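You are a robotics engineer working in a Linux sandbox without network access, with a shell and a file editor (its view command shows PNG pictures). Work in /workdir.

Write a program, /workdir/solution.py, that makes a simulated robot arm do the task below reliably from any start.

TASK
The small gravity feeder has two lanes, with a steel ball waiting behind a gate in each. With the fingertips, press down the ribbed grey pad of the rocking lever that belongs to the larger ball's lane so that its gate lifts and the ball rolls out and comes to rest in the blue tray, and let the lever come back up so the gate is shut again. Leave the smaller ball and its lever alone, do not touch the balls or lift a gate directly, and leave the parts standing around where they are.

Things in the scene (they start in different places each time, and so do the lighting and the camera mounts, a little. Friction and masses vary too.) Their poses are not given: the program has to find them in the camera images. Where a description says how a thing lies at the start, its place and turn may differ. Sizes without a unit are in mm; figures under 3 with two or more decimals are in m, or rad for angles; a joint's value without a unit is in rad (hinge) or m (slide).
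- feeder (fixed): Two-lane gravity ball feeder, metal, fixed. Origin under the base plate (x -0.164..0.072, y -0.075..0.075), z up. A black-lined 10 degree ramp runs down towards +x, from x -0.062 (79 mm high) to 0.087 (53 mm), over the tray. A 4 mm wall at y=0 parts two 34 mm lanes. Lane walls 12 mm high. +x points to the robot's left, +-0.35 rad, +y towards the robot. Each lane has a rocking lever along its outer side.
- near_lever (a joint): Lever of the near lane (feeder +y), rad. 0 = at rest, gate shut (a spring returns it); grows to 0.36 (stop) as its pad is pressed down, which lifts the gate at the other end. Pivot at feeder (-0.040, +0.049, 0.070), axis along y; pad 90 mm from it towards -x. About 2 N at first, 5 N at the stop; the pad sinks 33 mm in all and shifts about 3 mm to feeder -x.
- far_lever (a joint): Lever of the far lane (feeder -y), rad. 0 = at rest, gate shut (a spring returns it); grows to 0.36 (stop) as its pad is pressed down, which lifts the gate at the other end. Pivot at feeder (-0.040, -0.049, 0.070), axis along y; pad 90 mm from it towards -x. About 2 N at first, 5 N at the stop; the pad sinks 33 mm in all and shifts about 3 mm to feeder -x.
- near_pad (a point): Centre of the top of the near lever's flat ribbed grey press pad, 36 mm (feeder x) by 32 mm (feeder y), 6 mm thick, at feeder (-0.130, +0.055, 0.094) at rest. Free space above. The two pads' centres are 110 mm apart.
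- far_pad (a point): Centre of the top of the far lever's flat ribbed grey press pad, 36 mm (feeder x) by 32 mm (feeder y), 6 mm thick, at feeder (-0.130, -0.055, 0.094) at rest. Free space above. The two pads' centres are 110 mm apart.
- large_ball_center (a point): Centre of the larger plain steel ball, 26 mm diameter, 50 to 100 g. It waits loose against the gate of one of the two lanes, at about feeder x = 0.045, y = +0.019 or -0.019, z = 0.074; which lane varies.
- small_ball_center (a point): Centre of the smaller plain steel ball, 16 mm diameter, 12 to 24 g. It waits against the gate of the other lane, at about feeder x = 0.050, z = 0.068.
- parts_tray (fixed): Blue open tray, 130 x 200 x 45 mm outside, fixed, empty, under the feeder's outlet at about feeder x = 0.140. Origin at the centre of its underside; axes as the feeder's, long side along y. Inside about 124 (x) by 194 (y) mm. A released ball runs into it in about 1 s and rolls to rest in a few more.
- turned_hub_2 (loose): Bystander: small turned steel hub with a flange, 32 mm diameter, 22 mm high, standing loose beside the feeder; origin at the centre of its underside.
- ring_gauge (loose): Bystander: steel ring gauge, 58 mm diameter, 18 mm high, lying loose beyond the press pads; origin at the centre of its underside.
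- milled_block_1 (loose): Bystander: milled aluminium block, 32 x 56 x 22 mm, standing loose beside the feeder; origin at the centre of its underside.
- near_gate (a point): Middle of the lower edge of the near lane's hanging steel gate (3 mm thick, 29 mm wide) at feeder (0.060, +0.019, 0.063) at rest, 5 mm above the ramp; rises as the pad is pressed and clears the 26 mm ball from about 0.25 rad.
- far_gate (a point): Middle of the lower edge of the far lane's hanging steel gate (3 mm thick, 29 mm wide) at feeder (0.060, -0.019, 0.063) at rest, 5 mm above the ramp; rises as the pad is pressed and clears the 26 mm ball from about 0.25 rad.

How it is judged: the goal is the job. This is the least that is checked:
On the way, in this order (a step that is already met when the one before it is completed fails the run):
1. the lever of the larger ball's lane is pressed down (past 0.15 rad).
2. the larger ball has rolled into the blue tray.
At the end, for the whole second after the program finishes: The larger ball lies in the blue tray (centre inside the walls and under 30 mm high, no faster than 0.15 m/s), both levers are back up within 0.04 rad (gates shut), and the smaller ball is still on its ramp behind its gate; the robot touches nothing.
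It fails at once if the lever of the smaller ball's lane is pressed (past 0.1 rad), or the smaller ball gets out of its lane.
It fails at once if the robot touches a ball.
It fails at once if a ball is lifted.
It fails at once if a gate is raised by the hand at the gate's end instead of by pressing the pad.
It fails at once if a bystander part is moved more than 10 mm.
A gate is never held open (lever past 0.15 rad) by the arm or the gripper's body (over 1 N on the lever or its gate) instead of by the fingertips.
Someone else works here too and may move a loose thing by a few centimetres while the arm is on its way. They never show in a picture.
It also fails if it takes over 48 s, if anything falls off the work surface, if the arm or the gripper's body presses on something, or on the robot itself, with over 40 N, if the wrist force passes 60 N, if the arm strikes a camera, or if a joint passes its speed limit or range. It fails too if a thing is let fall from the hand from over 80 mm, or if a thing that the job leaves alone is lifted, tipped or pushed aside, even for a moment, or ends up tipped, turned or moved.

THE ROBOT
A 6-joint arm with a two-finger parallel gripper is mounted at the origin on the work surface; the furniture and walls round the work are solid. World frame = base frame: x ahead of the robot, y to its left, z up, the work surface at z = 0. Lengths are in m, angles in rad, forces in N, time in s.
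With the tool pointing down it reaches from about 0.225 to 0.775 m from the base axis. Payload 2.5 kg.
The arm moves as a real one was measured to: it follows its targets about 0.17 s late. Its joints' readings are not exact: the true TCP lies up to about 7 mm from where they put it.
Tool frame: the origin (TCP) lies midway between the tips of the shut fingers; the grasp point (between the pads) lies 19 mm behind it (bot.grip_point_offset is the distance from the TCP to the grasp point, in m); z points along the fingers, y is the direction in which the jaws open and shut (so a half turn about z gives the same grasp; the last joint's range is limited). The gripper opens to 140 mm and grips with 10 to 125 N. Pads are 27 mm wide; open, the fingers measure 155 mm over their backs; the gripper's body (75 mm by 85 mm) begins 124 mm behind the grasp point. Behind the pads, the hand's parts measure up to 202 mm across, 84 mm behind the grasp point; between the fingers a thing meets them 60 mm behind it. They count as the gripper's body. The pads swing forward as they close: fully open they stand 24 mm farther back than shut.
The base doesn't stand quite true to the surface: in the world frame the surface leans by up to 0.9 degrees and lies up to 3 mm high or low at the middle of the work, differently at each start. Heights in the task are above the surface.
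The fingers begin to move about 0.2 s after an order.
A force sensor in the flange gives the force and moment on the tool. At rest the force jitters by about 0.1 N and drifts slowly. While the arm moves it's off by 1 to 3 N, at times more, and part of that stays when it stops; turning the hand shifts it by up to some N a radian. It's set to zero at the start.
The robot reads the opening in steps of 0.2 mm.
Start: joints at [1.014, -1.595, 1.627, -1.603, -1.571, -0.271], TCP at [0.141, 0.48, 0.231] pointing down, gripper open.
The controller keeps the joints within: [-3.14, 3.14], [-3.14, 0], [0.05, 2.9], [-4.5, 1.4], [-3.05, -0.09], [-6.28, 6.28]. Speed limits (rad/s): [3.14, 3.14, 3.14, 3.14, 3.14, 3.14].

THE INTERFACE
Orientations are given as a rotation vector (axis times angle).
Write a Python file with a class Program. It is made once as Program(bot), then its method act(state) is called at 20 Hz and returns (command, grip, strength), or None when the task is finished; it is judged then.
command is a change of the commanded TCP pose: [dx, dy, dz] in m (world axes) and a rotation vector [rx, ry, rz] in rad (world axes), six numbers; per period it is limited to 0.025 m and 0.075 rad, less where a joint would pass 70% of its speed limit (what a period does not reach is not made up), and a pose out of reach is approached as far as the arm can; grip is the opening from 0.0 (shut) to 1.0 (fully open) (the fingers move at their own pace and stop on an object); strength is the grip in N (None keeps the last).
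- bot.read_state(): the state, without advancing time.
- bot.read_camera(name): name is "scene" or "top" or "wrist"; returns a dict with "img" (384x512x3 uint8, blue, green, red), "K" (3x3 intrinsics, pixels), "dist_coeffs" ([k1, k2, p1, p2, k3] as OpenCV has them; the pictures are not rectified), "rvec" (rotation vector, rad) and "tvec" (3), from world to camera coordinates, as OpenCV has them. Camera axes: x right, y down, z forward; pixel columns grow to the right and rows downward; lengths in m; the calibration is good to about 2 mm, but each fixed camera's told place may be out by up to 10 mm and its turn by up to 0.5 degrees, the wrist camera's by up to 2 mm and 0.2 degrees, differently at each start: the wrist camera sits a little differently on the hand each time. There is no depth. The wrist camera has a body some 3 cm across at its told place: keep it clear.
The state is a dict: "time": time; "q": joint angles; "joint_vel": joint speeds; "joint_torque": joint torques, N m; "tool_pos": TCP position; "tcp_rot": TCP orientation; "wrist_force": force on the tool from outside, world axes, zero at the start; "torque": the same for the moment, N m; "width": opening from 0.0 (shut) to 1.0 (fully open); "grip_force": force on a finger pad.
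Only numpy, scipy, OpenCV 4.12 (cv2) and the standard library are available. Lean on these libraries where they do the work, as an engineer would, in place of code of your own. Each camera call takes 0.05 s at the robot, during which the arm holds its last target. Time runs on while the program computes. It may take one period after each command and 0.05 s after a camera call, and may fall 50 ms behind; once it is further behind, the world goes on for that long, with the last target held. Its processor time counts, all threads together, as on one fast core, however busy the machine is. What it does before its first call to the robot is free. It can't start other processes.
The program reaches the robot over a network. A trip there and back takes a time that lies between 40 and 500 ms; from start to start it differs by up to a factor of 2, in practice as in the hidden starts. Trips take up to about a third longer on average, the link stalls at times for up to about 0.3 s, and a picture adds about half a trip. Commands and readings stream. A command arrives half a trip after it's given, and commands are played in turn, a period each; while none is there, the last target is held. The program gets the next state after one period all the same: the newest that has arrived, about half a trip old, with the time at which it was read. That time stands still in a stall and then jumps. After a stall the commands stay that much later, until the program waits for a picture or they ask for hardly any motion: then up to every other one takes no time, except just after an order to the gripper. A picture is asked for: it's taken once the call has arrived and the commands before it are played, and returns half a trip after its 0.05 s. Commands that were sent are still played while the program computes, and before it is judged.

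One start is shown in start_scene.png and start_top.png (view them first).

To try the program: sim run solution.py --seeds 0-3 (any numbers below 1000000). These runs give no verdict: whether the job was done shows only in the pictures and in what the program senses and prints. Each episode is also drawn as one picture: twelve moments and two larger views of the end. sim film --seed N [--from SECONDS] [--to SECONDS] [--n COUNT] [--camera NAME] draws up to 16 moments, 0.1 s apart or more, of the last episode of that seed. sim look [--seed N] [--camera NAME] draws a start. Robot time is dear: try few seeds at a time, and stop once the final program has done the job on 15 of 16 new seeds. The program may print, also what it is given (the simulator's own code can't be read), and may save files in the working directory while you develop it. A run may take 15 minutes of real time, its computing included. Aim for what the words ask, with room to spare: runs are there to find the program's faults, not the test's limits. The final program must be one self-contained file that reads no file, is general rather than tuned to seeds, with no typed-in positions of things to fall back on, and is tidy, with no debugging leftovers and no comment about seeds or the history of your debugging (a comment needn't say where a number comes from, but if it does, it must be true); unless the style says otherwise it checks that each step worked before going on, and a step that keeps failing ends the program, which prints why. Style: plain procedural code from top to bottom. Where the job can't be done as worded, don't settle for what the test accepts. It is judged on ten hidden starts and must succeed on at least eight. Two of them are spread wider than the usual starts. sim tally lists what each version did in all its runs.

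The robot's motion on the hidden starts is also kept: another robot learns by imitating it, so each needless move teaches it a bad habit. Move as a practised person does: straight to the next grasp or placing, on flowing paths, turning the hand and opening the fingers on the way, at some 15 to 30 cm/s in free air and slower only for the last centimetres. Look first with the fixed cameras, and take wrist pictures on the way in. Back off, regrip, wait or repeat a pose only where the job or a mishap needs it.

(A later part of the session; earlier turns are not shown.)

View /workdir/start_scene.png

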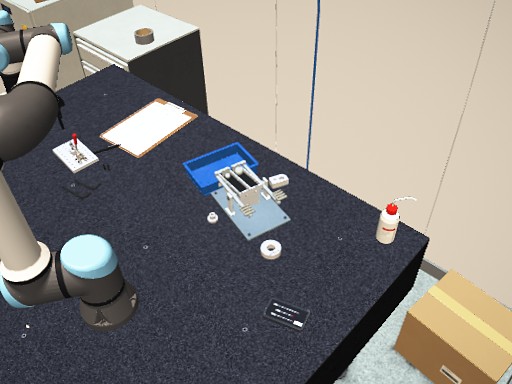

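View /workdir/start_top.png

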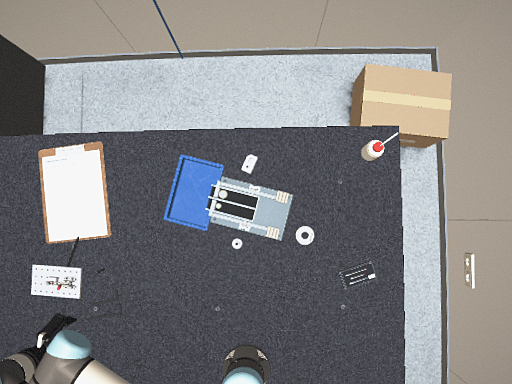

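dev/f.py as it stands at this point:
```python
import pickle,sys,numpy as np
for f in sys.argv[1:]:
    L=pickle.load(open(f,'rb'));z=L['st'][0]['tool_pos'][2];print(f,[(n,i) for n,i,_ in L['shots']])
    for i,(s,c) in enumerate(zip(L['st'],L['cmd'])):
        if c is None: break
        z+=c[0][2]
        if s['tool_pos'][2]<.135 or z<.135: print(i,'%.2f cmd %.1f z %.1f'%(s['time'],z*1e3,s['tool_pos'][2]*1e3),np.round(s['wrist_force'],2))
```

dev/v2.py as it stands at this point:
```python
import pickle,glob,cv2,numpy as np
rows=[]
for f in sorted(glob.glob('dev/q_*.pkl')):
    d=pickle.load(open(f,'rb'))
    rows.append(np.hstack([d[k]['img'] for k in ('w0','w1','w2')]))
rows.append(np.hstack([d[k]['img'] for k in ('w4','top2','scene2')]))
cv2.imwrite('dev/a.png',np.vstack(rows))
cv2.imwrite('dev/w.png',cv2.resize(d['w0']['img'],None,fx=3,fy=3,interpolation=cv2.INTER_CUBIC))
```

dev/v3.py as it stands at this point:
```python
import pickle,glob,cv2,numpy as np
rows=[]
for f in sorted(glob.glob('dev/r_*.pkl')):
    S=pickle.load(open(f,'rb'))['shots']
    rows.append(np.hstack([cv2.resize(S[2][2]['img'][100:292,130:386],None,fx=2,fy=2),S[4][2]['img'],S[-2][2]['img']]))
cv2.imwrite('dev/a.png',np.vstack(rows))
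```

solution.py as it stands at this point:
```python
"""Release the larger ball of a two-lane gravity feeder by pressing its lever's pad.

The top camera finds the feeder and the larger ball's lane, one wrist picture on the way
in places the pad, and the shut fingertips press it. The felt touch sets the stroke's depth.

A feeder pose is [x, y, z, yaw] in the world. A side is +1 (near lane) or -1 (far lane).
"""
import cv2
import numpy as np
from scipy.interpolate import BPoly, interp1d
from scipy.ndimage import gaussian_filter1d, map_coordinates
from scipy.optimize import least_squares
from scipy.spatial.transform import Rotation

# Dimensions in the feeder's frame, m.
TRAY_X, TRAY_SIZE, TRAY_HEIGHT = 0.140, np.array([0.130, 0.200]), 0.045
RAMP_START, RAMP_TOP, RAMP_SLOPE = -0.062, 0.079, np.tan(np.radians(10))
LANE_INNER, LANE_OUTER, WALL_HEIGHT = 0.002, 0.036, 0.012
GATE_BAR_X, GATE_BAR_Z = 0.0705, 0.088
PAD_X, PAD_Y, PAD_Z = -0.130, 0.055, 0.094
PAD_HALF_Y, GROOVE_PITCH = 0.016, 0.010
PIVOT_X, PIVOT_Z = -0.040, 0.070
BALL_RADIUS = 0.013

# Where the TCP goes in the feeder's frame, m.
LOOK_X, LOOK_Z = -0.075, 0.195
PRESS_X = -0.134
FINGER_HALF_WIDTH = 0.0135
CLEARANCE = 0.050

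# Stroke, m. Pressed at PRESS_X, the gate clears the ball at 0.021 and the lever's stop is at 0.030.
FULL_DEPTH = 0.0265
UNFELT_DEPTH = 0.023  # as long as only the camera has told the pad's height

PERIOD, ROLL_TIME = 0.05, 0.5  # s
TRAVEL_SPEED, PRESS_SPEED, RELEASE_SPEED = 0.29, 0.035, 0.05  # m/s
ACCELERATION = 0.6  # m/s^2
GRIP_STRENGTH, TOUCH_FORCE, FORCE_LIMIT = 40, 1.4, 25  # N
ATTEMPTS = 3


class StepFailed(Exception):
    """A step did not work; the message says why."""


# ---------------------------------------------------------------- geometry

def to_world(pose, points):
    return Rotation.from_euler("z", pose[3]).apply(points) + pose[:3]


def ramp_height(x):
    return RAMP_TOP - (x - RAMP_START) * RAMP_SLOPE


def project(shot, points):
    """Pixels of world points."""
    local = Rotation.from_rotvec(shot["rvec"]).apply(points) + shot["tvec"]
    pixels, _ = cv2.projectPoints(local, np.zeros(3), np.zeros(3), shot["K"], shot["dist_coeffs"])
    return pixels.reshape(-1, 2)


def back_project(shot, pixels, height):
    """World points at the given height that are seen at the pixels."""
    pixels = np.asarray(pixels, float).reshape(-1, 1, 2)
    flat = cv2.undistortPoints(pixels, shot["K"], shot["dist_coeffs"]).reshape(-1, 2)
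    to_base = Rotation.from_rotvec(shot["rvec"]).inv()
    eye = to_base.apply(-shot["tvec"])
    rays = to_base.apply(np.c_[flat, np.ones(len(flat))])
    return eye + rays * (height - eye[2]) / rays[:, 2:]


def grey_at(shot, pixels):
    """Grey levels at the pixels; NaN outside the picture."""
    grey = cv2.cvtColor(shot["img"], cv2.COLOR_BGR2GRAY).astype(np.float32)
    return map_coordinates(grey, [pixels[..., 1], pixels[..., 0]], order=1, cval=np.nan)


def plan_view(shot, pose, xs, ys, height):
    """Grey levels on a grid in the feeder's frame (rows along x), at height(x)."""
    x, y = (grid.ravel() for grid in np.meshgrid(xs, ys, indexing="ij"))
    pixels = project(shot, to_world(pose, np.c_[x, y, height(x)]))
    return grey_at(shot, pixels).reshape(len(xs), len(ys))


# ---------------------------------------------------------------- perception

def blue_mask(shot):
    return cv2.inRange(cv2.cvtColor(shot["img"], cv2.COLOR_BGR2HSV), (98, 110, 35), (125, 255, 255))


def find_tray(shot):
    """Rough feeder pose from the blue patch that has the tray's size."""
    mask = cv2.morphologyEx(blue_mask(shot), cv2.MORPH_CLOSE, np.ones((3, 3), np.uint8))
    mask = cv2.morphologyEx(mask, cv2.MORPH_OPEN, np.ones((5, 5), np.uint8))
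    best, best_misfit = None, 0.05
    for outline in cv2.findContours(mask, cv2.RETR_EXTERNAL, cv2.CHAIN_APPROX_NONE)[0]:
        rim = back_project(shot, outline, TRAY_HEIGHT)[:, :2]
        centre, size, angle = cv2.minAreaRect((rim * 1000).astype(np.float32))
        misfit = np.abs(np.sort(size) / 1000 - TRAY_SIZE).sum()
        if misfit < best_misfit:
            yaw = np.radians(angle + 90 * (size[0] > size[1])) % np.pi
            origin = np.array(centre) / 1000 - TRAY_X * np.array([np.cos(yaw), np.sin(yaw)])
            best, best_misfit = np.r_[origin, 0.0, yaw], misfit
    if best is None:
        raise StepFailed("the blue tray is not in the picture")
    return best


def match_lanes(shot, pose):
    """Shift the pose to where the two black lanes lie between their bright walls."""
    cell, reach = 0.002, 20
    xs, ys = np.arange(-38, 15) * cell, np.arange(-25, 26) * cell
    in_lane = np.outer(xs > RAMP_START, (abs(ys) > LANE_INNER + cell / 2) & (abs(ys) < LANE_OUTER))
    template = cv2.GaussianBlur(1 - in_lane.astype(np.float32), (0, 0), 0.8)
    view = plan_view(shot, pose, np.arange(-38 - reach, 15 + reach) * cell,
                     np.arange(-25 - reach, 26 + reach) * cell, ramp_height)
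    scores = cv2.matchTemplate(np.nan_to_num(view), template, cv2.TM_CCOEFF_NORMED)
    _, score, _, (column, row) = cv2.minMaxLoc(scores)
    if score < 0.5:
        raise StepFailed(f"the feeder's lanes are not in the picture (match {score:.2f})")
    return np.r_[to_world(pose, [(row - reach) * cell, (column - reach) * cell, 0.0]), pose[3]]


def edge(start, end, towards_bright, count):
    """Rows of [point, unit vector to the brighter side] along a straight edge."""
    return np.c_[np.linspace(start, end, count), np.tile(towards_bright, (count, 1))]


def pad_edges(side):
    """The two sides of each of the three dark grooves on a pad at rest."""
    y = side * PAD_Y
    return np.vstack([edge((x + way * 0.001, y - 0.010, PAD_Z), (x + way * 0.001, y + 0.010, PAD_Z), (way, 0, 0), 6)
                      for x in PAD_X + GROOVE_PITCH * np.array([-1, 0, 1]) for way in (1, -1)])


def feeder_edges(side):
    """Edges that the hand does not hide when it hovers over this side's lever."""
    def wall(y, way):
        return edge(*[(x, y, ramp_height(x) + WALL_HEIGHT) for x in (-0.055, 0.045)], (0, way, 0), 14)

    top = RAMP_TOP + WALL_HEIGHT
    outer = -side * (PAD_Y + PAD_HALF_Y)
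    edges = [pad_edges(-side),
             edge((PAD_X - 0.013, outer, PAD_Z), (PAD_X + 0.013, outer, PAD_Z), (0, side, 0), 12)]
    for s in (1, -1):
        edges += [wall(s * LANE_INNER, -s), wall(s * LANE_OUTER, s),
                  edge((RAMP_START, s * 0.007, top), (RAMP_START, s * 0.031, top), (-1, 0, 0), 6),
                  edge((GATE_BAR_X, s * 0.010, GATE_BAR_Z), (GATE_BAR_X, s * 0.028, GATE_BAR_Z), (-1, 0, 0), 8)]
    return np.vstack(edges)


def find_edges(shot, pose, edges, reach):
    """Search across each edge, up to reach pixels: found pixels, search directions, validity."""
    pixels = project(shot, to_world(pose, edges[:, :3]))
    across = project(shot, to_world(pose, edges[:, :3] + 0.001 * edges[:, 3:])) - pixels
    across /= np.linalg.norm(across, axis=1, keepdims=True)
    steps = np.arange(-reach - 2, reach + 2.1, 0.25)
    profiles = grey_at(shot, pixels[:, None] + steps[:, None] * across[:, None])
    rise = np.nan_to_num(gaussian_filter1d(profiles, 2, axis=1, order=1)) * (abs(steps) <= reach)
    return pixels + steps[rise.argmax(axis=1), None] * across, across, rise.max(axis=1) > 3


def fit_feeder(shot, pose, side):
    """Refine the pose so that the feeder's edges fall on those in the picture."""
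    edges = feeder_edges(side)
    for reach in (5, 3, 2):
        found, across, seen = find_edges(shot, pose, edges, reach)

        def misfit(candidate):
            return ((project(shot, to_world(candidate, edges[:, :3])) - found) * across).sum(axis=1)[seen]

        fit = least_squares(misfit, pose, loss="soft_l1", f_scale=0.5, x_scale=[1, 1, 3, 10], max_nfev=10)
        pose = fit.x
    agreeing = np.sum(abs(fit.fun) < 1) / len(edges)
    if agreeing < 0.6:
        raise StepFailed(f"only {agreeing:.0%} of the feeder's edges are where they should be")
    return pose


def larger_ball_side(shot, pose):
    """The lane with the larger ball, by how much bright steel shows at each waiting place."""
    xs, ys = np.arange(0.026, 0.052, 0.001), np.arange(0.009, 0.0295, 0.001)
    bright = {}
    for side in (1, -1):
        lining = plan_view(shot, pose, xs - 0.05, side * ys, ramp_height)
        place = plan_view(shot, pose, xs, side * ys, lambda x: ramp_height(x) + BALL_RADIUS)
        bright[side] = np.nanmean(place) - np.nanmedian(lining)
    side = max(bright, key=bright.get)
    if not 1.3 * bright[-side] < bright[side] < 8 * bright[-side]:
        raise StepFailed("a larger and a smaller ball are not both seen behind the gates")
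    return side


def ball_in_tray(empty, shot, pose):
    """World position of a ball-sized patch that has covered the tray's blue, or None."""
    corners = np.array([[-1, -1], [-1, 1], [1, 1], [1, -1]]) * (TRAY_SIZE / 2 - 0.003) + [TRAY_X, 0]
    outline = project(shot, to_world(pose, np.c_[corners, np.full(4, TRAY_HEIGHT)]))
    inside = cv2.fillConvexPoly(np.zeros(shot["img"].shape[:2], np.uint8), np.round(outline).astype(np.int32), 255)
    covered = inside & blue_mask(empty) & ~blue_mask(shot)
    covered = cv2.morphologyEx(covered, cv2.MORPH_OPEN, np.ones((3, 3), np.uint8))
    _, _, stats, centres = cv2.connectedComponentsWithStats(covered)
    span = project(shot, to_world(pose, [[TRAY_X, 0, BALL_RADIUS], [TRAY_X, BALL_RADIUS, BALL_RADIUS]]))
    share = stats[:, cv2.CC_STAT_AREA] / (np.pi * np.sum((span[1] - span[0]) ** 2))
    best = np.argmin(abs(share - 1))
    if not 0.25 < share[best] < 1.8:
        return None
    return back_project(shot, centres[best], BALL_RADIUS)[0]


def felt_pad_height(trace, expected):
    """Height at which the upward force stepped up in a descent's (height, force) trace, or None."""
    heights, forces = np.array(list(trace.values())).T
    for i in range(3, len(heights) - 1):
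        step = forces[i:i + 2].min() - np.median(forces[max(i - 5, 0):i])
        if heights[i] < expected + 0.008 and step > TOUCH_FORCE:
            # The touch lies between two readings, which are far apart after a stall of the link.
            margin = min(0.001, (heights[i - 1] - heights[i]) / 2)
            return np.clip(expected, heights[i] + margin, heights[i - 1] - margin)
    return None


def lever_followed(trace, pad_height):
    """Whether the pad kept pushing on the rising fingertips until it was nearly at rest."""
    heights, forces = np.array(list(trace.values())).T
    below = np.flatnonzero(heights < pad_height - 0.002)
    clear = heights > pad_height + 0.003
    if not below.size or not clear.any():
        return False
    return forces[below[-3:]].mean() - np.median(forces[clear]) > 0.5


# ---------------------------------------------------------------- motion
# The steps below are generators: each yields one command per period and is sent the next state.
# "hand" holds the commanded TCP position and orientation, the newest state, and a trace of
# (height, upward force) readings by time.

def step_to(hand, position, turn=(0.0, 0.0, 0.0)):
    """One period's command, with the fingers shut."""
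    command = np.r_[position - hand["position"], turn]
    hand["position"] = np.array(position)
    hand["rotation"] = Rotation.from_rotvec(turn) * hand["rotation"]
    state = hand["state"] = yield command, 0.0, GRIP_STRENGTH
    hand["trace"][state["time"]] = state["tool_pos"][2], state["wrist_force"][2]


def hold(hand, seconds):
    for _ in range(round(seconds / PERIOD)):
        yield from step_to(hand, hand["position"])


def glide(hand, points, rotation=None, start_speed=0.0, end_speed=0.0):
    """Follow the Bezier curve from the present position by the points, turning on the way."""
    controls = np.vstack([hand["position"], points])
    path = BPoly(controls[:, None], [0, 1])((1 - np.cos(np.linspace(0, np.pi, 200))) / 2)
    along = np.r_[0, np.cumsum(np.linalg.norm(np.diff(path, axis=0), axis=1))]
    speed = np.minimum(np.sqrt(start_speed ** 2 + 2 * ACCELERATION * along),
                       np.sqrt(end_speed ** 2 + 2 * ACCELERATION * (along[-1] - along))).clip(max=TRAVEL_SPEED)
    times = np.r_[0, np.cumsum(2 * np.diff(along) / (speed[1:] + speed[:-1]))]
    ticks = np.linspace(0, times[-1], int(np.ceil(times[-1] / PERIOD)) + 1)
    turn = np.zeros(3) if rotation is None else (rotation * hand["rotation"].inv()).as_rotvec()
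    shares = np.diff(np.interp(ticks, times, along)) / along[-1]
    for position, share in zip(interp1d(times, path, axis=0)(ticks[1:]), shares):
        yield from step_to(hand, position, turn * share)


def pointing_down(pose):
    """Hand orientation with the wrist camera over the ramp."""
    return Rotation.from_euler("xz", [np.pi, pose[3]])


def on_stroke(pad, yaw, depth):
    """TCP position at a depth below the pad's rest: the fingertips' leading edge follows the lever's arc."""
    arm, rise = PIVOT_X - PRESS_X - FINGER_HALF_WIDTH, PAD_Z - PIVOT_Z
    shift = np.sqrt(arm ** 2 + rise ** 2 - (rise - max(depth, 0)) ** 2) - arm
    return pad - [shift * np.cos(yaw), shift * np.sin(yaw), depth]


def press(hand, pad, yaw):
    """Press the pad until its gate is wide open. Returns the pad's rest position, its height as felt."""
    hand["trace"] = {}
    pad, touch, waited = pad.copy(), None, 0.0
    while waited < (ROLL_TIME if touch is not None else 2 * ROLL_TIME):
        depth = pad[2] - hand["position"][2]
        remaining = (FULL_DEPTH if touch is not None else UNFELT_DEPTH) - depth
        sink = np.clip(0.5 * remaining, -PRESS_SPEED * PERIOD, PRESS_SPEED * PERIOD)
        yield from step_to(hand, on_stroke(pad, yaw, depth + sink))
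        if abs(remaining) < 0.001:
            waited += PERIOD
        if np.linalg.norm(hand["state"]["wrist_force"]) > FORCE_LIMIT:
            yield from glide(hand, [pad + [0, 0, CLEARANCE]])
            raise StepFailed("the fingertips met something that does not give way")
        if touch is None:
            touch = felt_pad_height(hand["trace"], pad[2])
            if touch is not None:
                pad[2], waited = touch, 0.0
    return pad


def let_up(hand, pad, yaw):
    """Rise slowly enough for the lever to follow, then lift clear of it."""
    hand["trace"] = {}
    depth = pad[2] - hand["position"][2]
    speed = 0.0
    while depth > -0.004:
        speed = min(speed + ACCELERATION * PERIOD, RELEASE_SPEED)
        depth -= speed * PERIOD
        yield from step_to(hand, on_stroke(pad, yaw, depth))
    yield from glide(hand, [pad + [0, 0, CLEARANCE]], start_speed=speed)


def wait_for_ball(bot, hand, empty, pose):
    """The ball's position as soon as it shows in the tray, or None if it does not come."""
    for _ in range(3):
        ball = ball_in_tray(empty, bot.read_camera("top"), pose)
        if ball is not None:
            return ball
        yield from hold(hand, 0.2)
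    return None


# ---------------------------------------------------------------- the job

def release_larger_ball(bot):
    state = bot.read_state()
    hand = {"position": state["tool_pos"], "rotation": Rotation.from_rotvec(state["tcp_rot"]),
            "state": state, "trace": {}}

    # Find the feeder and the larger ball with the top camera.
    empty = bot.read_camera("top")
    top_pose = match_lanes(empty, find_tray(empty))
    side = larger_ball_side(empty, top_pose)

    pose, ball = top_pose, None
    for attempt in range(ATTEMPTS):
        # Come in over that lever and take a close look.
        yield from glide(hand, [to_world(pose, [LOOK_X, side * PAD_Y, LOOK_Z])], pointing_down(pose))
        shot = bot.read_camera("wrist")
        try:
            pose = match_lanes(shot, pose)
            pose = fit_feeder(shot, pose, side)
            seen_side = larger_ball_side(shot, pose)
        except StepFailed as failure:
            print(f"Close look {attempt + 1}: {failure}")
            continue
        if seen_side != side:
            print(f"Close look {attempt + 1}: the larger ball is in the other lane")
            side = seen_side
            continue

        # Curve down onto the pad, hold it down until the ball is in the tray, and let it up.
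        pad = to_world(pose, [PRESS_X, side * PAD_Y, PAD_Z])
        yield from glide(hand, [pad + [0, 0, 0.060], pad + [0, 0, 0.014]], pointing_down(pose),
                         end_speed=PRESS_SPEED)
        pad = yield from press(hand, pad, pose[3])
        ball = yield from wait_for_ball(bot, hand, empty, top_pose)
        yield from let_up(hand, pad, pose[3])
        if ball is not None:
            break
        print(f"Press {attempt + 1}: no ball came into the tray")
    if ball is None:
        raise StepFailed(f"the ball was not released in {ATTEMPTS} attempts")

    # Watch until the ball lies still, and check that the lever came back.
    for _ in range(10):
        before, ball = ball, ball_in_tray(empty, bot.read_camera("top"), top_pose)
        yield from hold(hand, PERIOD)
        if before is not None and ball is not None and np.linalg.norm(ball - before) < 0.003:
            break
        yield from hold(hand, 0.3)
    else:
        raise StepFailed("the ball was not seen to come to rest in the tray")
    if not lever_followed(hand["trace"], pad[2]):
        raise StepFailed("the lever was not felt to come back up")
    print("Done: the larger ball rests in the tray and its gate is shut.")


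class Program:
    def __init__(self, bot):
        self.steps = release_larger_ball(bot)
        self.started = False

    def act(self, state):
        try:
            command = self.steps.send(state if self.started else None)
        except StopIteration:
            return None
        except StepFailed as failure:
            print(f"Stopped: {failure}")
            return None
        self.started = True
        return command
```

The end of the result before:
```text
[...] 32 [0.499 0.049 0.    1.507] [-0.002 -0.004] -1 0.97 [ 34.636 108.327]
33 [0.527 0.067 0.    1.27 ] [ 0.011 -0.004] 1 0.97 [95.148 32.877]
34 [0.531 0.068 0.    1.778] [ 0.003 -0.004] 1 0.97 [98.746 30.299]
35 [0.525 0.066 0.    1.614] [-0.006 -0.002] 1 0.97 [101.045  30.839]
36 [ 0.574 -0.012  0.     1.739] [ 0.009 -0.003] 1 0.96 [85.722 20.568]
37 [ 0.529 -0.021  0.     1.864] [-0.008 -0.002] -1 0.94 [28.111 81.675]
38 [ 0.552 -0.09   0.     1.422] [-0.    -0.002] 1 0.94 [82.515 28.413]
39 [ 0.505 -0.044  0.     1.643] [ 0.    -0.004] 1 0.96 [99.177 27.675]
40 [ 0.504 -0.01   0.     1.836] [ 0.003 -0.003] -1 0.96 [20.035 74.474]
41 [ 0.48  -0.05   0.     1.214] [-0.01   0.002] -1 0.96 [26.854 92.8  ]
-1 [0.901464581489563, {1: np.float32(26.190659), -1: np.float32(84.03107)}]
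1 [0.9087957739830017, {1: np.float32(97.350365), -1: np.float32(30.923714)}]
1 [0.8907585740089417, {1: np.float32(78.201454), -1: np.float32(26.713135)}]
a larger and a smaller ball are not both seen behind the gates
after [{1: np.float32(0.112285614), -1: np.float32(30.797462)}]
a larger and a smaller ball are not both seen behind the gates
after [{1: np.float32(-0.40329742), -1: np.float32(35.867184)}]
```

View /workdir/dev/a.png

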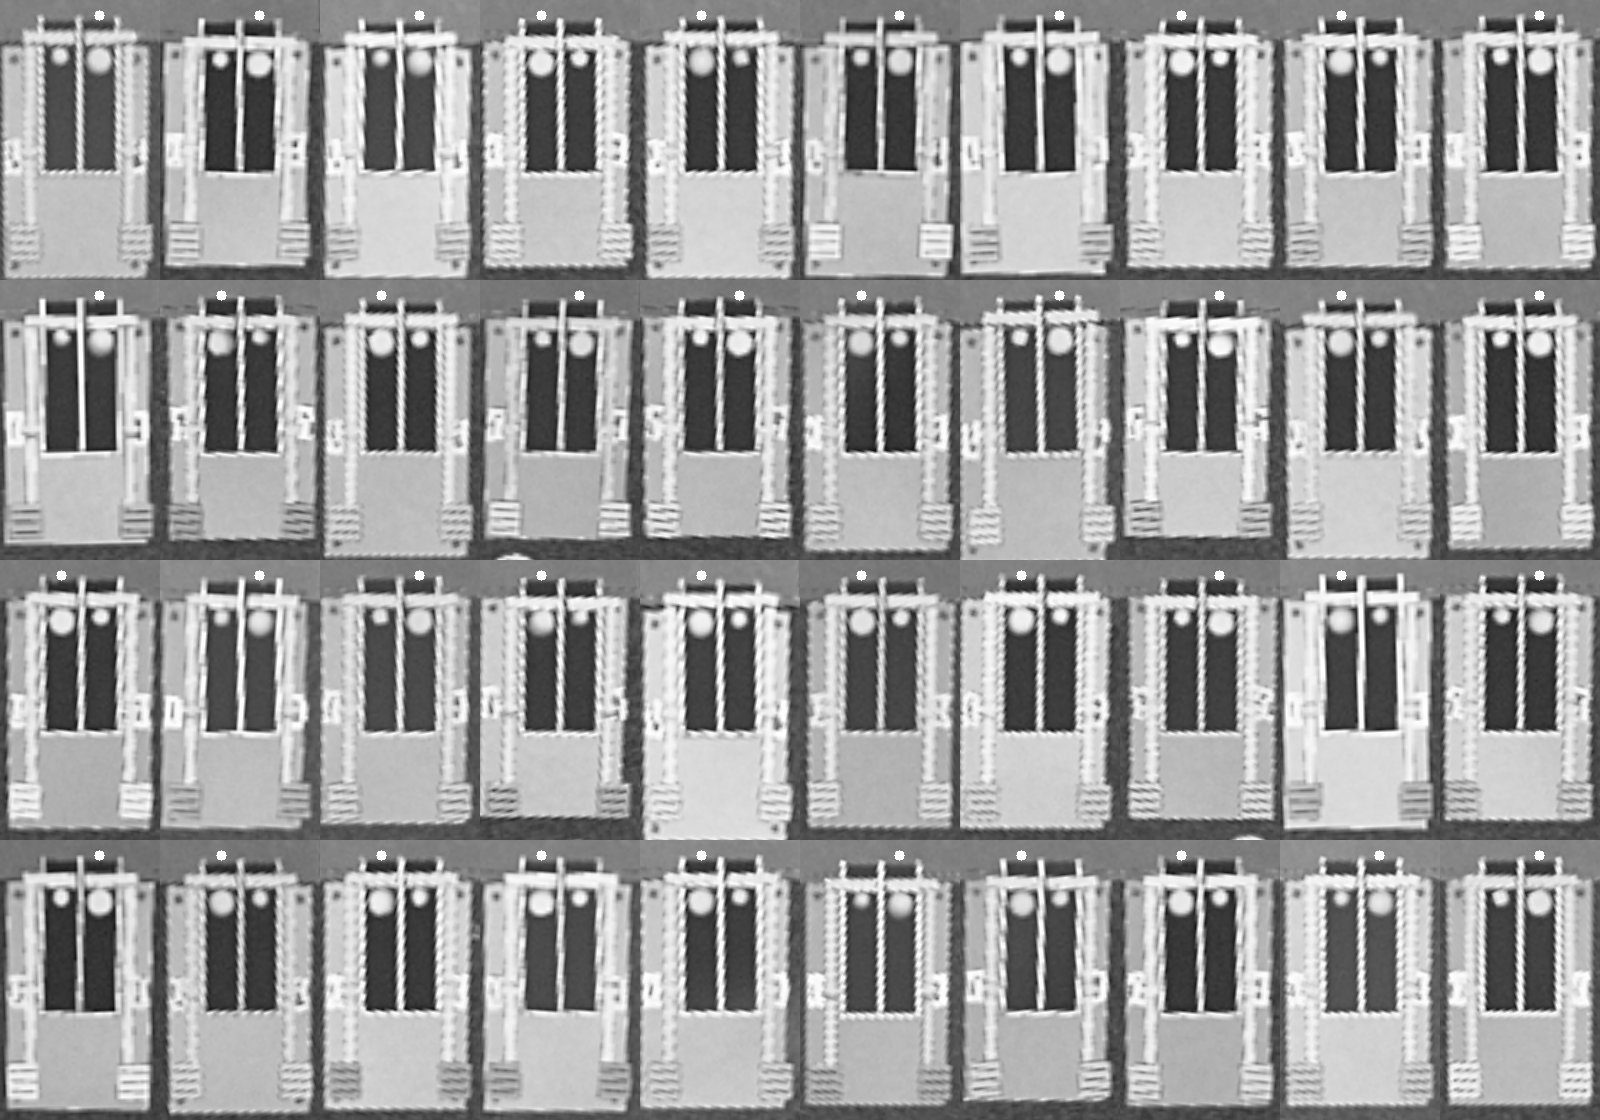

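```bash
cd /workdir; python3 - <<'E'
s=open('solution.py').read()
s=s.replace('''    if not 1.3 * bright[-side] < bright[side] < 8 * bright[-side]:
        raise StepFailed("a larger and a smaller ball are not both seen behind the gates")''','''    if not bright[side] > max(1.3 * bright[-side], 15):
        raise StepFailed("cannot tell which ball is the larger")''')
s=s.replace('''    top_pose = match_lanes(empty, find_tray(empty))
    side = larger_ball_side(empty, top_pose)

    pose, ball = top_pose, None
''','''    tray_pose = find_tray(empty)
    pose = match_lanes(empty, tray_pose)
    side = larger_ball_side(empty, pose)

    ball = None
''').replace("top_pose","tray_pose")
s=s.replace('''            seen_side = larger_ball_side(shot, pose)
''','''            if larger_ball_side(shot, pose) != side:
                raise StepFailed("the larger ball is not waiting in its lane")
''').replace('''        if seen_side != side:
            print(f"Close look {attempt + 1}: the larger ball is in the other lane")
            side = seen_side
            continue
''','').replace("for reach in (5, 3, 2)","for reach in (5, 5, 3, 2)")
s=s.replace('''    times = np.r_[0, np.cumsum(2 * np.diff''','''    times = np.r_[0, np.cumsum(2 * np.diff''').replace('''    speed = np.minimum(np.sqrt(start''','''    if along[-1] < 0.001:
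        yield from hold(hand, PERIOD)
        return
    speed = np.minimum(np.sqrt(start''')
open('solution.py','w').write(s)
E
cat > dev/t4.py <<'E'
import sys;sys.path.insert(0,'.')
from solution import *
import pickle,glob,time
rng=np.random.default_rng(0)
C=[]
for f in sorted(glob.glob('dev/q_*.pkl')): d=pickle.load(open(f,'rb'));C.append((d['top'],d['w1'],1))
for f in sorted(glob.glob('dev/r_*.pkl')): S=pickle.load(open(f,'rb'))['shots'];C.append((S[0][2],S[1][2],larger_ball_side(S[0][2],match_lanes(S[0][2],find_tray(S[0][2])))))
for top,w,s in C:
    p=match_lanes(top,find_tray(top));q=fit_feeder(w,match_lanes(w,p),s);E=[];nf=0
    for i in range(40):
        p=q+rng.uniform(-1,1,4)*[.025,.025,.011,.05]
        t=time.process_time()
        try: r=fit_feeder(w,match_lanes(w,p),s);E.append(to_world(r,[PAD_X,s*PAD_Y,PAD_Z])-to_world(q,[PAD_X,s*PAD_Y,PAD_Z]))
        except StepFailed as e: nf+=1;print(e,p-q)
    print(nf,np.abs(E).max(0)*1e3,time.process_time()-t)
E
python3 dev/t4.py; mkdir -p dev/old; mv dev/r_*.pkl dev/old; cat solution.py dev/wrap.txt > dev/logged.py; sim run dev/logged.py --seeds 3,112,118 || sim run dev/logged.py --seeds 3-3
```

```text
only 50% of the feeder's edges are where they should be [ 0.01787021 -0.02332072  0.00505242 -0.03243444]
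only 50% of the feeder's edges are where they should be [ 0.02145521 -0.02169588  0.00750898 -0.043331  ]
only 50% of the feeder's edges are where they should be [-0.01205677 -0.01291621  0.0085386  -0.02741306]
only 50% of the feeder's edges are where they should be [ 0.02219007 -0.01865914  0.00802512 -0.04405358]
4 [0.04241552 0.02976401 0.05826308] 0.021725319999999826
only 52% of the feeder's edges are where they should be [ 0.00388439  0.00511196  0.01017331 -0.04277347]
only 52% of the feeder's edges are where they should be [ 0.0126525  -0.00303855  0.00194436 -0.03726415]
2 [0.03010638 0.03244128 0.07111667] 0.0200124869999998
only 54% of the feeder's edges are where they should be [ 0.00322064 -0.00077505  0.00877412 -0.04139876]
only 53% of the feeder's edges are where they should be [-0.0068589  -0.00850521  0.00976091 -0.03007017]
only 53% of the feeder's edges are where they should be [-0.02296912 -0.01529863  0.00979054 -0.03374303]
3 [0.02847491 0.02414488 0.02920293] 0.019048568999999738
only 48% of the feeder's edges are where they should be [-0.00967464 -0.01343137  0.00331686 -0.0235314 ]
only 52% of the feeder's edges are where they should be [ 0.01043511 -0.00914104  0.00857704 -0.02342919]
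only 53% of the feeder's edges are where they should be [ 0.01249779 -0.01680287  0.00416464 -0.01443629]
3 [0.02042076 0.03309176 0.04610586] 0.019511998000000474
only 51% of the feeder's edges are where they should be [-4.95346005e-05 -1.50587100e-02  9.44925330e-03 -3.00354987e-02]
only 52% of the feeder's edges are where they should be [-0.00731611 -0.02440451  0.00945797 -0.0260491 ]
2 [0.02835499 0.04108781 0.05757464] 0.020993597000000364
seed 3: ran (10.32 s)
  peaks (forces smoothed over 0.04 s; joint_speed as a share of its limit): {'wrist_N': 4.5, 'joint_speed': 0.29}
  printed:
    Done: the larger ball rests in the tray and its gate is shut.
    /workdir/dev/r_1799213449651.pkl
seed 112: ran (9.23 s)
  peaks (forces smoothed over 0.04 s; joint_speed as a share of its limit): {'wrist_N': 7.56, 'joint_speed': 0.22}
  printed:
    Done: the larger ball rests in the tray and its gate is shut.
    /workdir/dev/r_1799213448567.pkl
seed 118: ran (8.43 s)
  peaks (forces smoothed over 0.04 s; joint_speed as a share of its limit): {'wrist_N': 5.61, 'joint_speed': 0.24}
  printed:
    Done: the larger ball rests in the tray and its gate is shut.
    /workdir/dev/r_1799213447713.pkl
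seed 3 drawn, picture: /workdir/pics/film_12_3.png
seed 112 drawn, picture: /workdir/pics/film_12_112.png
seed 118 drawn, picture: /workdir/pics/film_12_118.png
3 run
```

```bash
cd /workdir; python3 - <<'E'
s=open('solution.py').read()
s=s.replace('''    edges = [pad_edges(-side),
             edge((PAD_X''','''    edges = [edge((PAD_X''')
s=s.replace('''    edges = feeder_edges(side)
    for reach in (5, 5, 3, 2):
''','''    frame = feeder_edges(side)
    # The grooves look alike, so they only join in once the pose is close.
    with_grooves = np.vstack([frame, groove_edges(-side)])
    for edges, reach in ((frame, 8), (frame, 5), (with_grooves, 4), (with_grooves, 2)):
''').replace("def pad_edges","def groove_edges")
open('solution.py','w').write(s)
E
python3 dev/t4.py
cat > dev/rep.py <<'E'
import sys;sys.path.insert(0,'.')
from solution import *
import pickle
T=[]
for f in sys.argv[1:]:
    L=pickle.load(open(f,'rb'));S=L['shots'];st=L['st']
    p=match_lanes(S[0][2],find_tray(S[0][2]));s=larger_ball_side(S[0][2],p);w=S[1][2];q=fit_feeder(w,match_lanes(w,p),s)
    i0,i1=S[1][1],S[2][1]
    tr=lambda a,b:{x['time']:(x['tool_pos'][2],x['wrist_force'][2]) for x in st[a:b]}
    h=felt_pad_height(tr(i0+8,i1),q[2]+PAD_Z)
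    zmin=min(x['tool_pos'][2] for x in st)
    H,F=np.array(list(tr(i1,None).values())).T
    b=np.flatnonzero(H<h-.002);m=F[b[-3:]].mean()-np.median(F[H>h+.003])
    print(f[-8:],'side',s,'top err',np.round((p-q)*1e3,1),'felt-seen %.1f depth %.1f follow %.2f'%((h-q[2]-PAD_Z)*1e3,(h-zmin)*1e3,m),[(n[0],st[i-1]['time']) for n,i,_ in S])
    T.append(np.nan_to_num(plan_view(S[-1][2],p,np.arange(.23,-.08,-.001),np.arange(.12,-.12,-.001),lambda x:x*0+.05)).astype(np.uint8))
while len(T)%4:T.append(T[0]*0)
cv2.imwrite('dev/a.png',np.vstack([np.hstack(T[i:i+4]) for i in range(0,len(T),4)]))
E
python3 dev/rep.py dev/r_*.pkl; python3 dev/f.py dev/r_1799213448567.pkl
```

```bash
cd /workdir; sim film --seed 3 --from 3.5 --to 10 --n 12 --camera scene
```

```text
0 [0.05642202 0.03910845 0.08179253] 0.019576317000000065
0 [0.01153166 0.01562968 0.03449046] 0.01988614600000016
0 [0.01247223 0.01733236 0.04327879] 0.021999540000000373
0 [0.01870069 0.02469039 0.02822749] 0.020737419999999673
only 43% of the feeder's edges are where they should be [ 0.00550548 -0.02429705 -0.00854155 -0.03387922]
1 [0.14727441 0.67857248 0.5128877 ] 0.02374483000000005
0 [0.02736547 0.02153888 0.0459121 ] 0.021325709999999276
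7713.pkl side 1 top err [-1.2  3.2 -6.6  1.3] felt-seen -2.9 depth 26.2 follow 3.58 [('t', 0.0), ('w', 2.5167), ('t', 5.3583), ('t', 6.7417)]
8567.pkl side 1 top err [ -2.7  11.8   8.1 -18.9] felt-seen 8.2 depth 26.1 follow 3.08 [('t', 0.0), ('w', 2.725), ('t', 5.8333), ('t', 7.3333)]
9651.pkl side -1 top err [-2.1 -8.4 -2.6 -6.8] felt-seen 0.4 depth 26.0 follow 2.39 [('t', 0.0), ('w', 3.55), ('t', 6.3667), ('t', 7.8167), ('t', 8.5167)]
dev/r_1799213448567.pkl [('top', 1), ('wrist', 51), ('top', 106), ('top', 129)]
62 3.68 cmd 131.0 z 186.4 [0.31 0.66 0.93]
63 3.73 cmd 124.7 z 183.3 [-0.2   0.72  0.65]
64 3.76 cmd 119.6 z 180.2 [0.12 0.28 1.08]
65 3.83 cmd 115.9 z 172.6 [ 0.65 -0.24  1.08]
66 3.88 cmd 113.5 z 164.4 [-0.66 -0.48  0.57]
67 3.94 cmd 111.8 z 155.3 [ 0.2  -0.04  0.48]
68 3.97 cmd 110.0 z 151.4 [ 1.02 -0.24 -0.41]
69 4.03 cmd 108.3 z 141.1 [ 0.98 -1.15 -0.81]
70 4.08 cmd 106.5 z 134.1 [ 0.22 -1.12 -0.13]
71 4.12 cmd 104.8 z 128.8 [ 0.52 -0.48 -0.23]
72 4.18 cmd 103.0 z 122.8 [ 0.44 -0.37  0.  ]
73 4.23 cmd 101.3 z 118.8 [ 0.42 -0.33 -0.2 ]
74 4.27 cmd 99.5 z 116.6 [ 0.39 -0.42 -0.11]
75 4.33 cmd 97.8 z 113.2 [ 0.47 -0.51  0.16]
76 4.37 cmd 96.0 z 111.7 [ 0.17 -0.26  0.07]
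77 4.43 cmd 94.3 z 109.1 [ 0.13  0.2  -0.08]
78 4.48 cmd 92.5 z 107.2 [-0.05 -0.14 -0.16]
79 4.53 cmd 90.8 z 105.7 [ 0.2  -0.11  0.37]
80 4.59 cmd 89.0 z 103.3 [ 0.03 -0.02  0.44]
81 4.63 cmd 87.3 z 101.8 [-0.04 -0.25  0.49]
82 4.68 cmd 85.5 z 100.0 [0.08 0.21 0.37]
83 4.73 cmd 83.8 z 98.3 [0.13 0.04 0.76]
84 4.78 cmd 82.0 z 96.8 [0.59 0.28 0.71]
85 4.83 cmd 80.3 z 95.1 [-0.16  0.1   1.54]
86 4.88 cmd 78.5 z 93.1 [-0.45 -0.16  2.85]
87 4.93 cmd 76.8 z 91.4 [-0.5  -1.34  3.04]
88 4.97 cmd 75.0 z 90.0 [-1.2  -1.74  3.35]
89 5.02 cmd 73.3 z 88.6 [-1.58 -1.41  3.55]
90 5.07 cmd 71.5 z 86.9 [-1.18 -2.11  4.14]
91 5.13 cmd 69.8 z 84.6 [-0.99 -3.56  4.37]
92 5.18 cmd 68.7 z 82.8 [-1.28 -3.75  4.18]
93 5.23 cmd 68.1 z 81.1 [-1.87 -4.52  4.08]
94 5.28 cmd 67.9 z 79.3 [-1.87 -5.35  3.88]
95 5.33 cmd 67.7 z 77.9 [-1.81 -5.66  4.29]
96 5.38 cmd 67.7 z 75.9 [-1.11 -6.34  4.25]
97 5.43 cmd 67.6 z 74.1 [-1.53 -5.93  4.19]
98 5.47 cmd 67.6 z 72.7 [-1.64 -6.31  4.24]
99 5.53 cmd 67.6 z 71.1 [-1.2  -6.27  4.21]
100 5.58 cmd 67.6 z 70.0 [-0.71 -5.9   4.27]
101 5.63 cmd 67.6 z 69.2 [-0.88 -6.24  4.21]
102 5.68 cmd 67.6 z 68.8 [-1.19 -5.54  4.6 ]
103 5.74 cmd 67.6 z 68.4 [-0.98 -4.52  4.56]
104 5.77 cmd 67.6 z 68.3 [-0.77 -4.84  4.61]
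105 5.83 cmd 69.1 z 68.1 [-0.38 -3.38  4.63]
106 6.23 cmd 71.6 z 68.0 [-0.51 -2.88  4.86]
107 6.28 cmd 74.1 z 68.0 [-0.42 -2.87  4.69]
108 6.31 cmd 76.6 z 68.0 [-0.26 -2.97  4.78]
109 6.38 cmd 79.1 z 68.0 [-0.82 -2.92  4.98]
110 6.42 cmd 81.6 z 68.0 [-0.53 -2.92  4.49]
111 6.45 cmd 84.1 z 68.1 [-0.69 -3.06  4.44]
112 6.52 cmd 86.6 z 69.2 [-0.3  -3.16  3.9 ]
113 6.58 cmd 89.1 z 71.4 [-0.99 -3.21  4.01]
114 6.62 cmd 91.6 z 72.7 [-1.13 -3.38  3.81]
115 6.67 cmd 94.1 z 75.2 [-1.49 -2.75  3.57]
116 6.72 cmd 96.6 z 77.4 [-1.12 -3.3   3.49]
117 6.78 cmd 99.1 z 79.7 [-1.48 -3.22  3.67]
118 6.83 cmd 102.2 z 82.1 [-2.07 -3.3   3.8 ]
119 6.88 cmd 106.6 z 84.9 [-2.2  -3.82  3.72]
120 6.91 cmd 112.4 z 86.1 [-2.24 -3.46  3.28]
121 6.97 cmd 119.6 z 89.4 [-2.48 -2.8   3.25]
122 7.03 cmd 127.0 z 91.7 [-1.96 -1.79  3.06]
123 7.08 cmd 133.2 z 94.0 [-0.94 -0.36  2.3 ]
124 7.12 cmd 138.0 z 95.9 [ 0.73  0.24 -0.34]
125 7.15 cmd 141.4 z 97.6 [ 0.83  0.22 -0.5 ]
126 7.22 cmd 143.4 z 101.8 [-0.46  0.43  0.13]
127 7.28 cmd 144.1 z 106.9 [ 0.12  0.13 -0.64]
128 7.33 cmd 144.1 z 113.4 [0.12 0.19 0.11]
```

```text
picture: /workdir/pics/part_0_3.png
```

```bash
cd /workdir; cat > dev/t5.py <<'E'
import sys;sys.path.insert(0,'.')
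from solution import *
import pickle,glob
np.set_printoptions(precision=4,suppress=True,linewidth=200)
rows=[]
for f in sorted(glob.glob('dev/r_*.pkl')):
    S=pickle.load(open(f,'rb'))['shots'];p=match_lanes(S[0][2],find_tray(S[0][2]));s=larger_ball_side(S[0][2],p);w=S[1][2]
    q0=match_lanes(w,p);q=fit_feeder(w,q0,s);E=np.vstack([feeder_edges(s),groove_edges(-s)])
    found,ac,seen=find_edges(w,q,E,3);r=((project(w,to_world(q,E[:,:3]))-found)*ac).sum(1)
    print(q0,q,np.mean(seen&(abs(r)<1)));print(np.round([np.median(g) for g in np.split(r,np.cumsum([12]+[14,14,6,8]*2+[6]*5))],1))
    im=cv2.resize(w['img'],None,fx=3,fy=3,interpolation=cv2.INTER_CUBIC)
    for u in project(w,to_world(q,E[:,:3])): cv2.circle(im,tuple(np.round(u*3+1).astype(int).tolist()),1,(0,0,255),-1)
    rows.append(im[:950,740:1340] if s>0 else im[:950,400:1000])
cv2.imwrite('dev/a.png',np.hstack(rows))
E
python3 dev/t5.py
```

View /workdir/dev/a.png

View /workdir/pics/part_0_3.png

```text
[0.5464 0.1272 0.     1.3685] [0.543  0.1311 0.0066 1.3673] 1.0
[-0.2 -0.1 -0.1 -0.5  0.   0.  -0.3  0.   0.  -0.2  0.   0.   0.2  0.3  0.3]
[0.5841 0.0763 0.     1.2437] [ 0.5857  0.0796 -0.0081  1.2626] 0.6212121212121212
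[ 0.3  0.5 -0.2 -0.8  0.8  1.2  2.  -1.9 -0.3  0.   0.  -0.4  0.5 -1.5  1. ]
[ 0.5056 -0.1492  0.      1.6265] [ 0.506  -0.147   0.0026  1.6333] 1.0
[-0.4  0.  -0.2 -0.2  0.  -0.2  0.  -0.5  0.3  0.2 -0.2 -0.2  0.2  0.   0.3]
```

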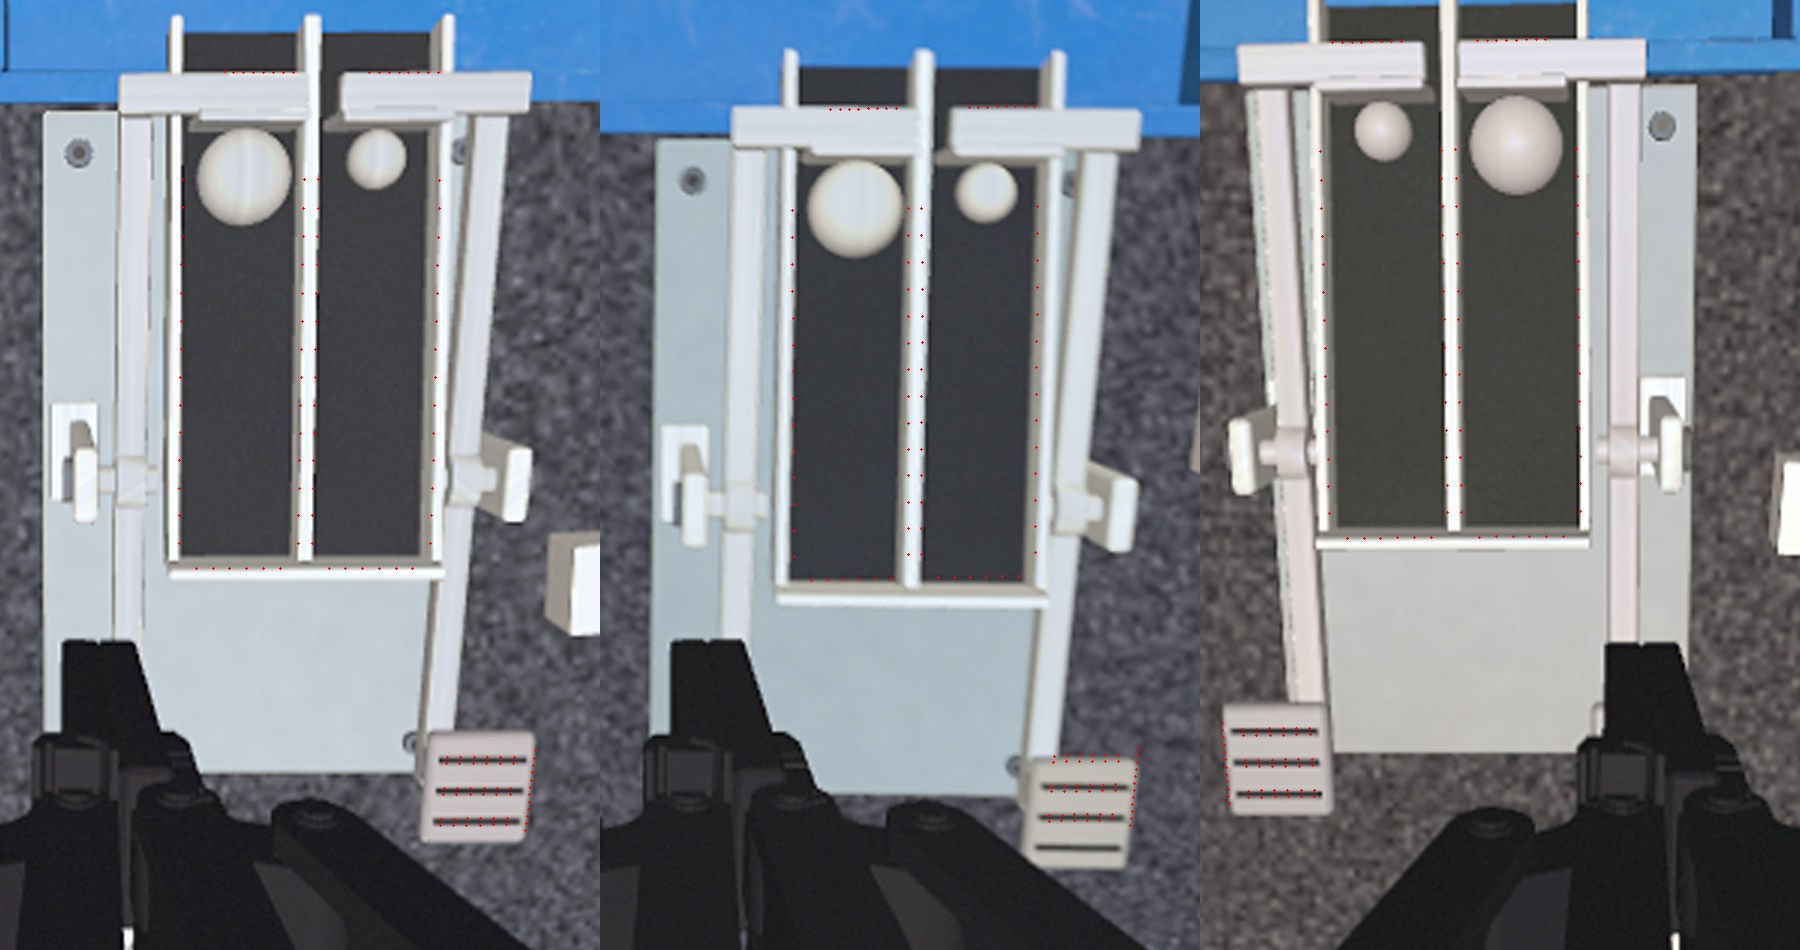

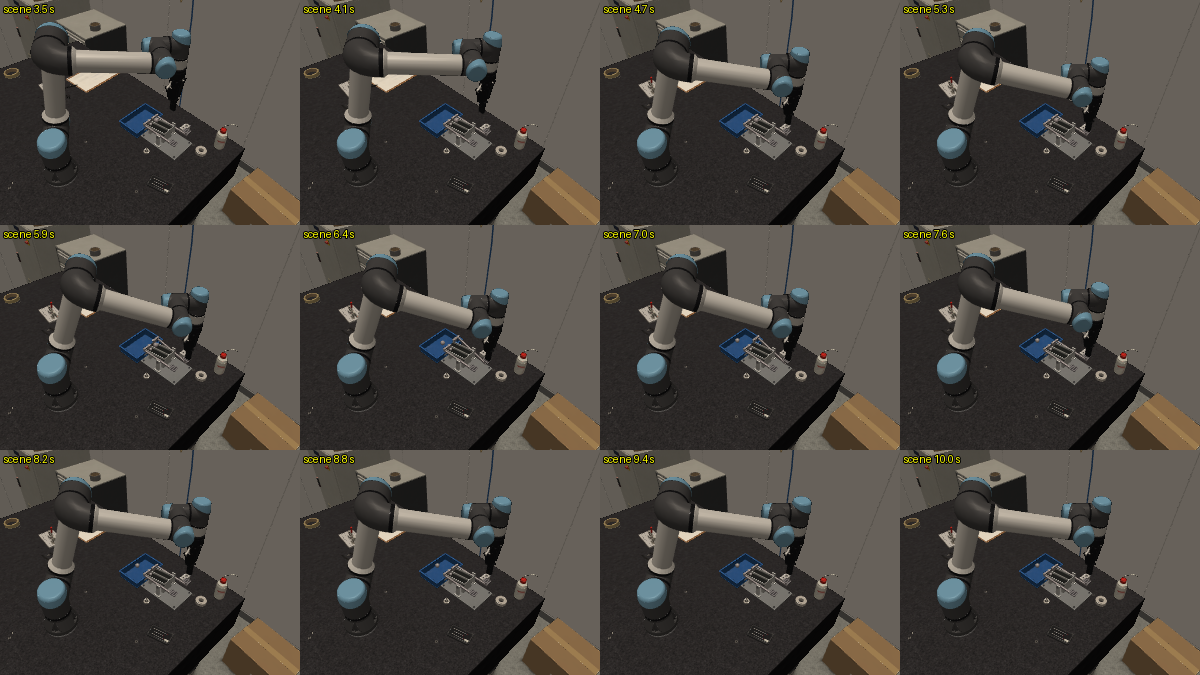

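```bash
cd /workdir; python3 - <<'E'
s=open('solution.py').read()
a=s.index("def groove_edges");b=s.index("def find_edges")
s=s[:a]+'''def feeder_edges(side):
    """Edges in view when the hand hovers over this side's lever.

    Only edges with a dark ground right behind them are used: a wall's face may be lit or shaded.
    """
    pad_y, rim_y = -side * PAD_Y, -side * (PAD_Y + PAD_HALF_Y)
    edges = [edge((PAD_X - 0.013, rim_y, PAD_Z), (PAD_X + 0.013, rim_y, PAD_Z), (0, side, 0), 12)]
    for y in (side * LANE_OUTER, -side * LANE_INNER):
        ends = [(x, y, ramp_height(x) + WALL_HEIGHT) for x in (-0.055, 0.025)]
        edges.append(edge(*ends, (0, side, 0), 14))
    for way in (1, -1):
        edges.append(edge((GATE_BAR_X, way * 0.010, GATE_BAR_Z), (GATE_BAR_X, way * 0.028, GATE_BAR_Z), (-1, 0, 0), 8))
        for x in PAD_X + GROOVE_PITCH * np.array([-1, 0, 1]) + way * GROOVE_WIDTH / 2:
            edges.append(edge((x, pad_y - 0.010, PAD_Z), (x, pad_y + 0.010, PAD_Z), (way, 0, 0), 5))
    return np.vstack(edges)


'''+s[b:]
a=s.index("def fit_feeder");b=s.index("def larger_ball_side")
s=s[:a]+'''def fit_edges(shot, pose, edges):
    """Move the pose so that the edges fall on those in the picture. Also returns the share that do."""
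    for reach in (6, 4, 2):
        found, across, seen = find_edges(shot, pose, edges, reach)
        if seen.mean() < 0.3:
            return pose, 0.0

        def misfit(candidate):
            return ((project(shot, to_world(candidate, edges[:, :3])) - found) * across).sum(axis=1)[seen]

        fit = least_squares(misfit, pose, loss="soft_l1", f_scale=0.5, x_scale=[1, 1, 3, 10], max_nfev=10)
        pose = fit.x
    return pose, np.sum(abs(fit.fun) < 0.8) / len(edges)


def fit_feeder(shot, rough, side):
    """Exact feeder pose from a wrist picture, tried from several heights and turns around the rough one."""
    edges, best, best_share = feeder_edges(side), None, 0.0
    for rise, turn in ((0, 0), (0.007, 0.02), (0.007, -0.02), (-0.007, 0.02), (-0.007, -0.02)):
        pose, share = fit_edges(shot, match_lanes(shot, rough + [0, 0, rise, turn]), edges)
        if share > best_share:
            best, best_share = pose, share
        if share > 0.92:
            break
    if best_share < 0.65:
        raise StepFailed(f"only {best_share:.0%} of the feeder's edges are where they should be")
    return best


'''+s[b:]
s=s.replace("PAD_HALF_Y, GROOVE_PITCH = 0.016, 0.010","PAD_HALF_Y, GROOVE_PITCH, GROOVE_WIDTH = 0.016, 0.010, 0.002")
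s=s.replace('''            pose = match_lanes(shot, pose)
''','''            pose = match_lanes(shot, pose)
''').replace('''        shot = bot.read_camera("wrist")''','''        yield from hold(hand, 0.1)  # the arm lags its targets, and motion blurs the picture
        shot = bot.read_camera("wrist")''')
s=s.replace("TOUCH_FORCE, FORCE_LIMIT = 40, 1.4","TOUCH_FORCE, FORCE_LIMIT = 40, 1.2")
s=s.replace("def press(hand, pad, yaw):","def press(hand, pad, yaw, extra_depth):").replace("else UNFELT_DEPTH) - depth","else UNFELT_DEPTH) + extra_depth - depth")
s=s.replace("press(hand, pad, pose[3])","press(hand, pad, pose[3], extra_depth)").replace('''    ball = None
    for attempt''','''    ball, extra_depth = None, 0.0
    for attempt''').replace('''no ball came into the tray")
''','''no ball came into the tray")
        extra_depth += 0.002
''')
open('solution.py','w').write(s)
E
sed -i "s#glob.glob('dev/r_\*.pkl')#glob.glob('dev/r_*.pkl')+glob.glob('dev/old/r_*.pkl')#; s#print(nf,#print(q,fit_edges(w,q,feeder_edges(s))[1],nf,#" dev/t4.py; python3 dev/t4.py; python3 dev/rep.py dev/r_*.pkl dev/old/r_*
```

```text
[ 0.5052964  -0.14696657  0.00524604  1.62904287] 0.9883720930232558 0 [0.03715112 0.0464372  0.12092027] 0.02678482900000012
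[ 0.56665884 -0.01544569  0.00465208  1.41719814] 1.0 0 [0.03398119 0.05086231 0.08820492] 0.026204950999999976
[0.5952356  0.03699967 0.00762238 1.28096395] 1.0 0 [0.02272307 0.03318621 0.04817187] 0.026500689000000133
[ 0.56700756 -0.01546679  0.00455109  1.41538841] 1.0 0 [0.0426461  0.0428287  0.07297041] 0.027802391999999898
[0.59545954 0.03710868 0.0078359  1.27996086] 1.0 0 [0.03785996 0.05161591 0.077511  ] 0.02725490300000022
[0.54295278 0.13119134 0.00649801 1.36686338] 1.0 0 [0.03207882 0.04081209 0.07001221] 0.024765862000000638
[0.58323201 0.07865647 0.00542359 1.23149904] 1.0 0 [0.03272237 0.03972161 0.06851708] 0.025381757999999977
[ 0.50602774 -0.14686531  0.00243684  1.63479888] 1.0 0 [0.03153244 0.02717597 0.04376175] 0.02592631799999978
7713.pkl side 1 top err [-1.2  3.1 -6.5  1.7] felt-seen -2.8 depth 26.2 follow 3.58 [('t', 0.0), ('w', 2.5167), ('t', 5.3583), ('t', 6.7417)]
8567.pkl side 1 top err [-0.3 12.8 -5.4 12.2] felt-seen -5.3 depth 26.1 follow 3.08 [('t', 0.0), ('w', 2.725), ('t', 5.8333), ('t', 7.3333)]
9651.pkl side -1 top err [-2.1 -8.5 -2.4 -8.3] felt-seen 0.5 depth 26.0 follow 2.39 [('t', 0.0), ('w', 3.55), ('t', 6.3667), ('t', 7.8167), ('t', 8.5167)]
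7342.pkl side 1 top err [-2.9 -1.  -4.6 -0.8] felt-seen -2.4 depth 20.1 follow 1.98 [('t', 0.0), ('w', 2.9333), ('t', 5.9917), ('t', 5.9917), ('w', 5.9917), ('t', 8.325), ('t', 8.9333), ('t', 9.5333), ('t', 10.1333), ('t', 10.75), ('t', 11.3667), ('t', 11.9583), ('t', 12.5417), ('w', 12.5417), ('s', 12.5417)]
7449.pkl side 1 top err [ -8.3   4.7  -7.8 -11.2] felt-seen 0.3 depth 23.0 follow 2.12 [('t', 0.0), ('w', 2.7917), ('t', 5.8167), ('t', 5.8167), ('w', 5.8167), ('t', 8.0583), ('t', 8.6417), ('t', 9.2083), ('t', 9.7833), ('t', 10.3333), ('t', 10.9083), ('t', 11.4917), ('t', 12.0667), ('w', 12.0667), ('s', 12.0667)]
```

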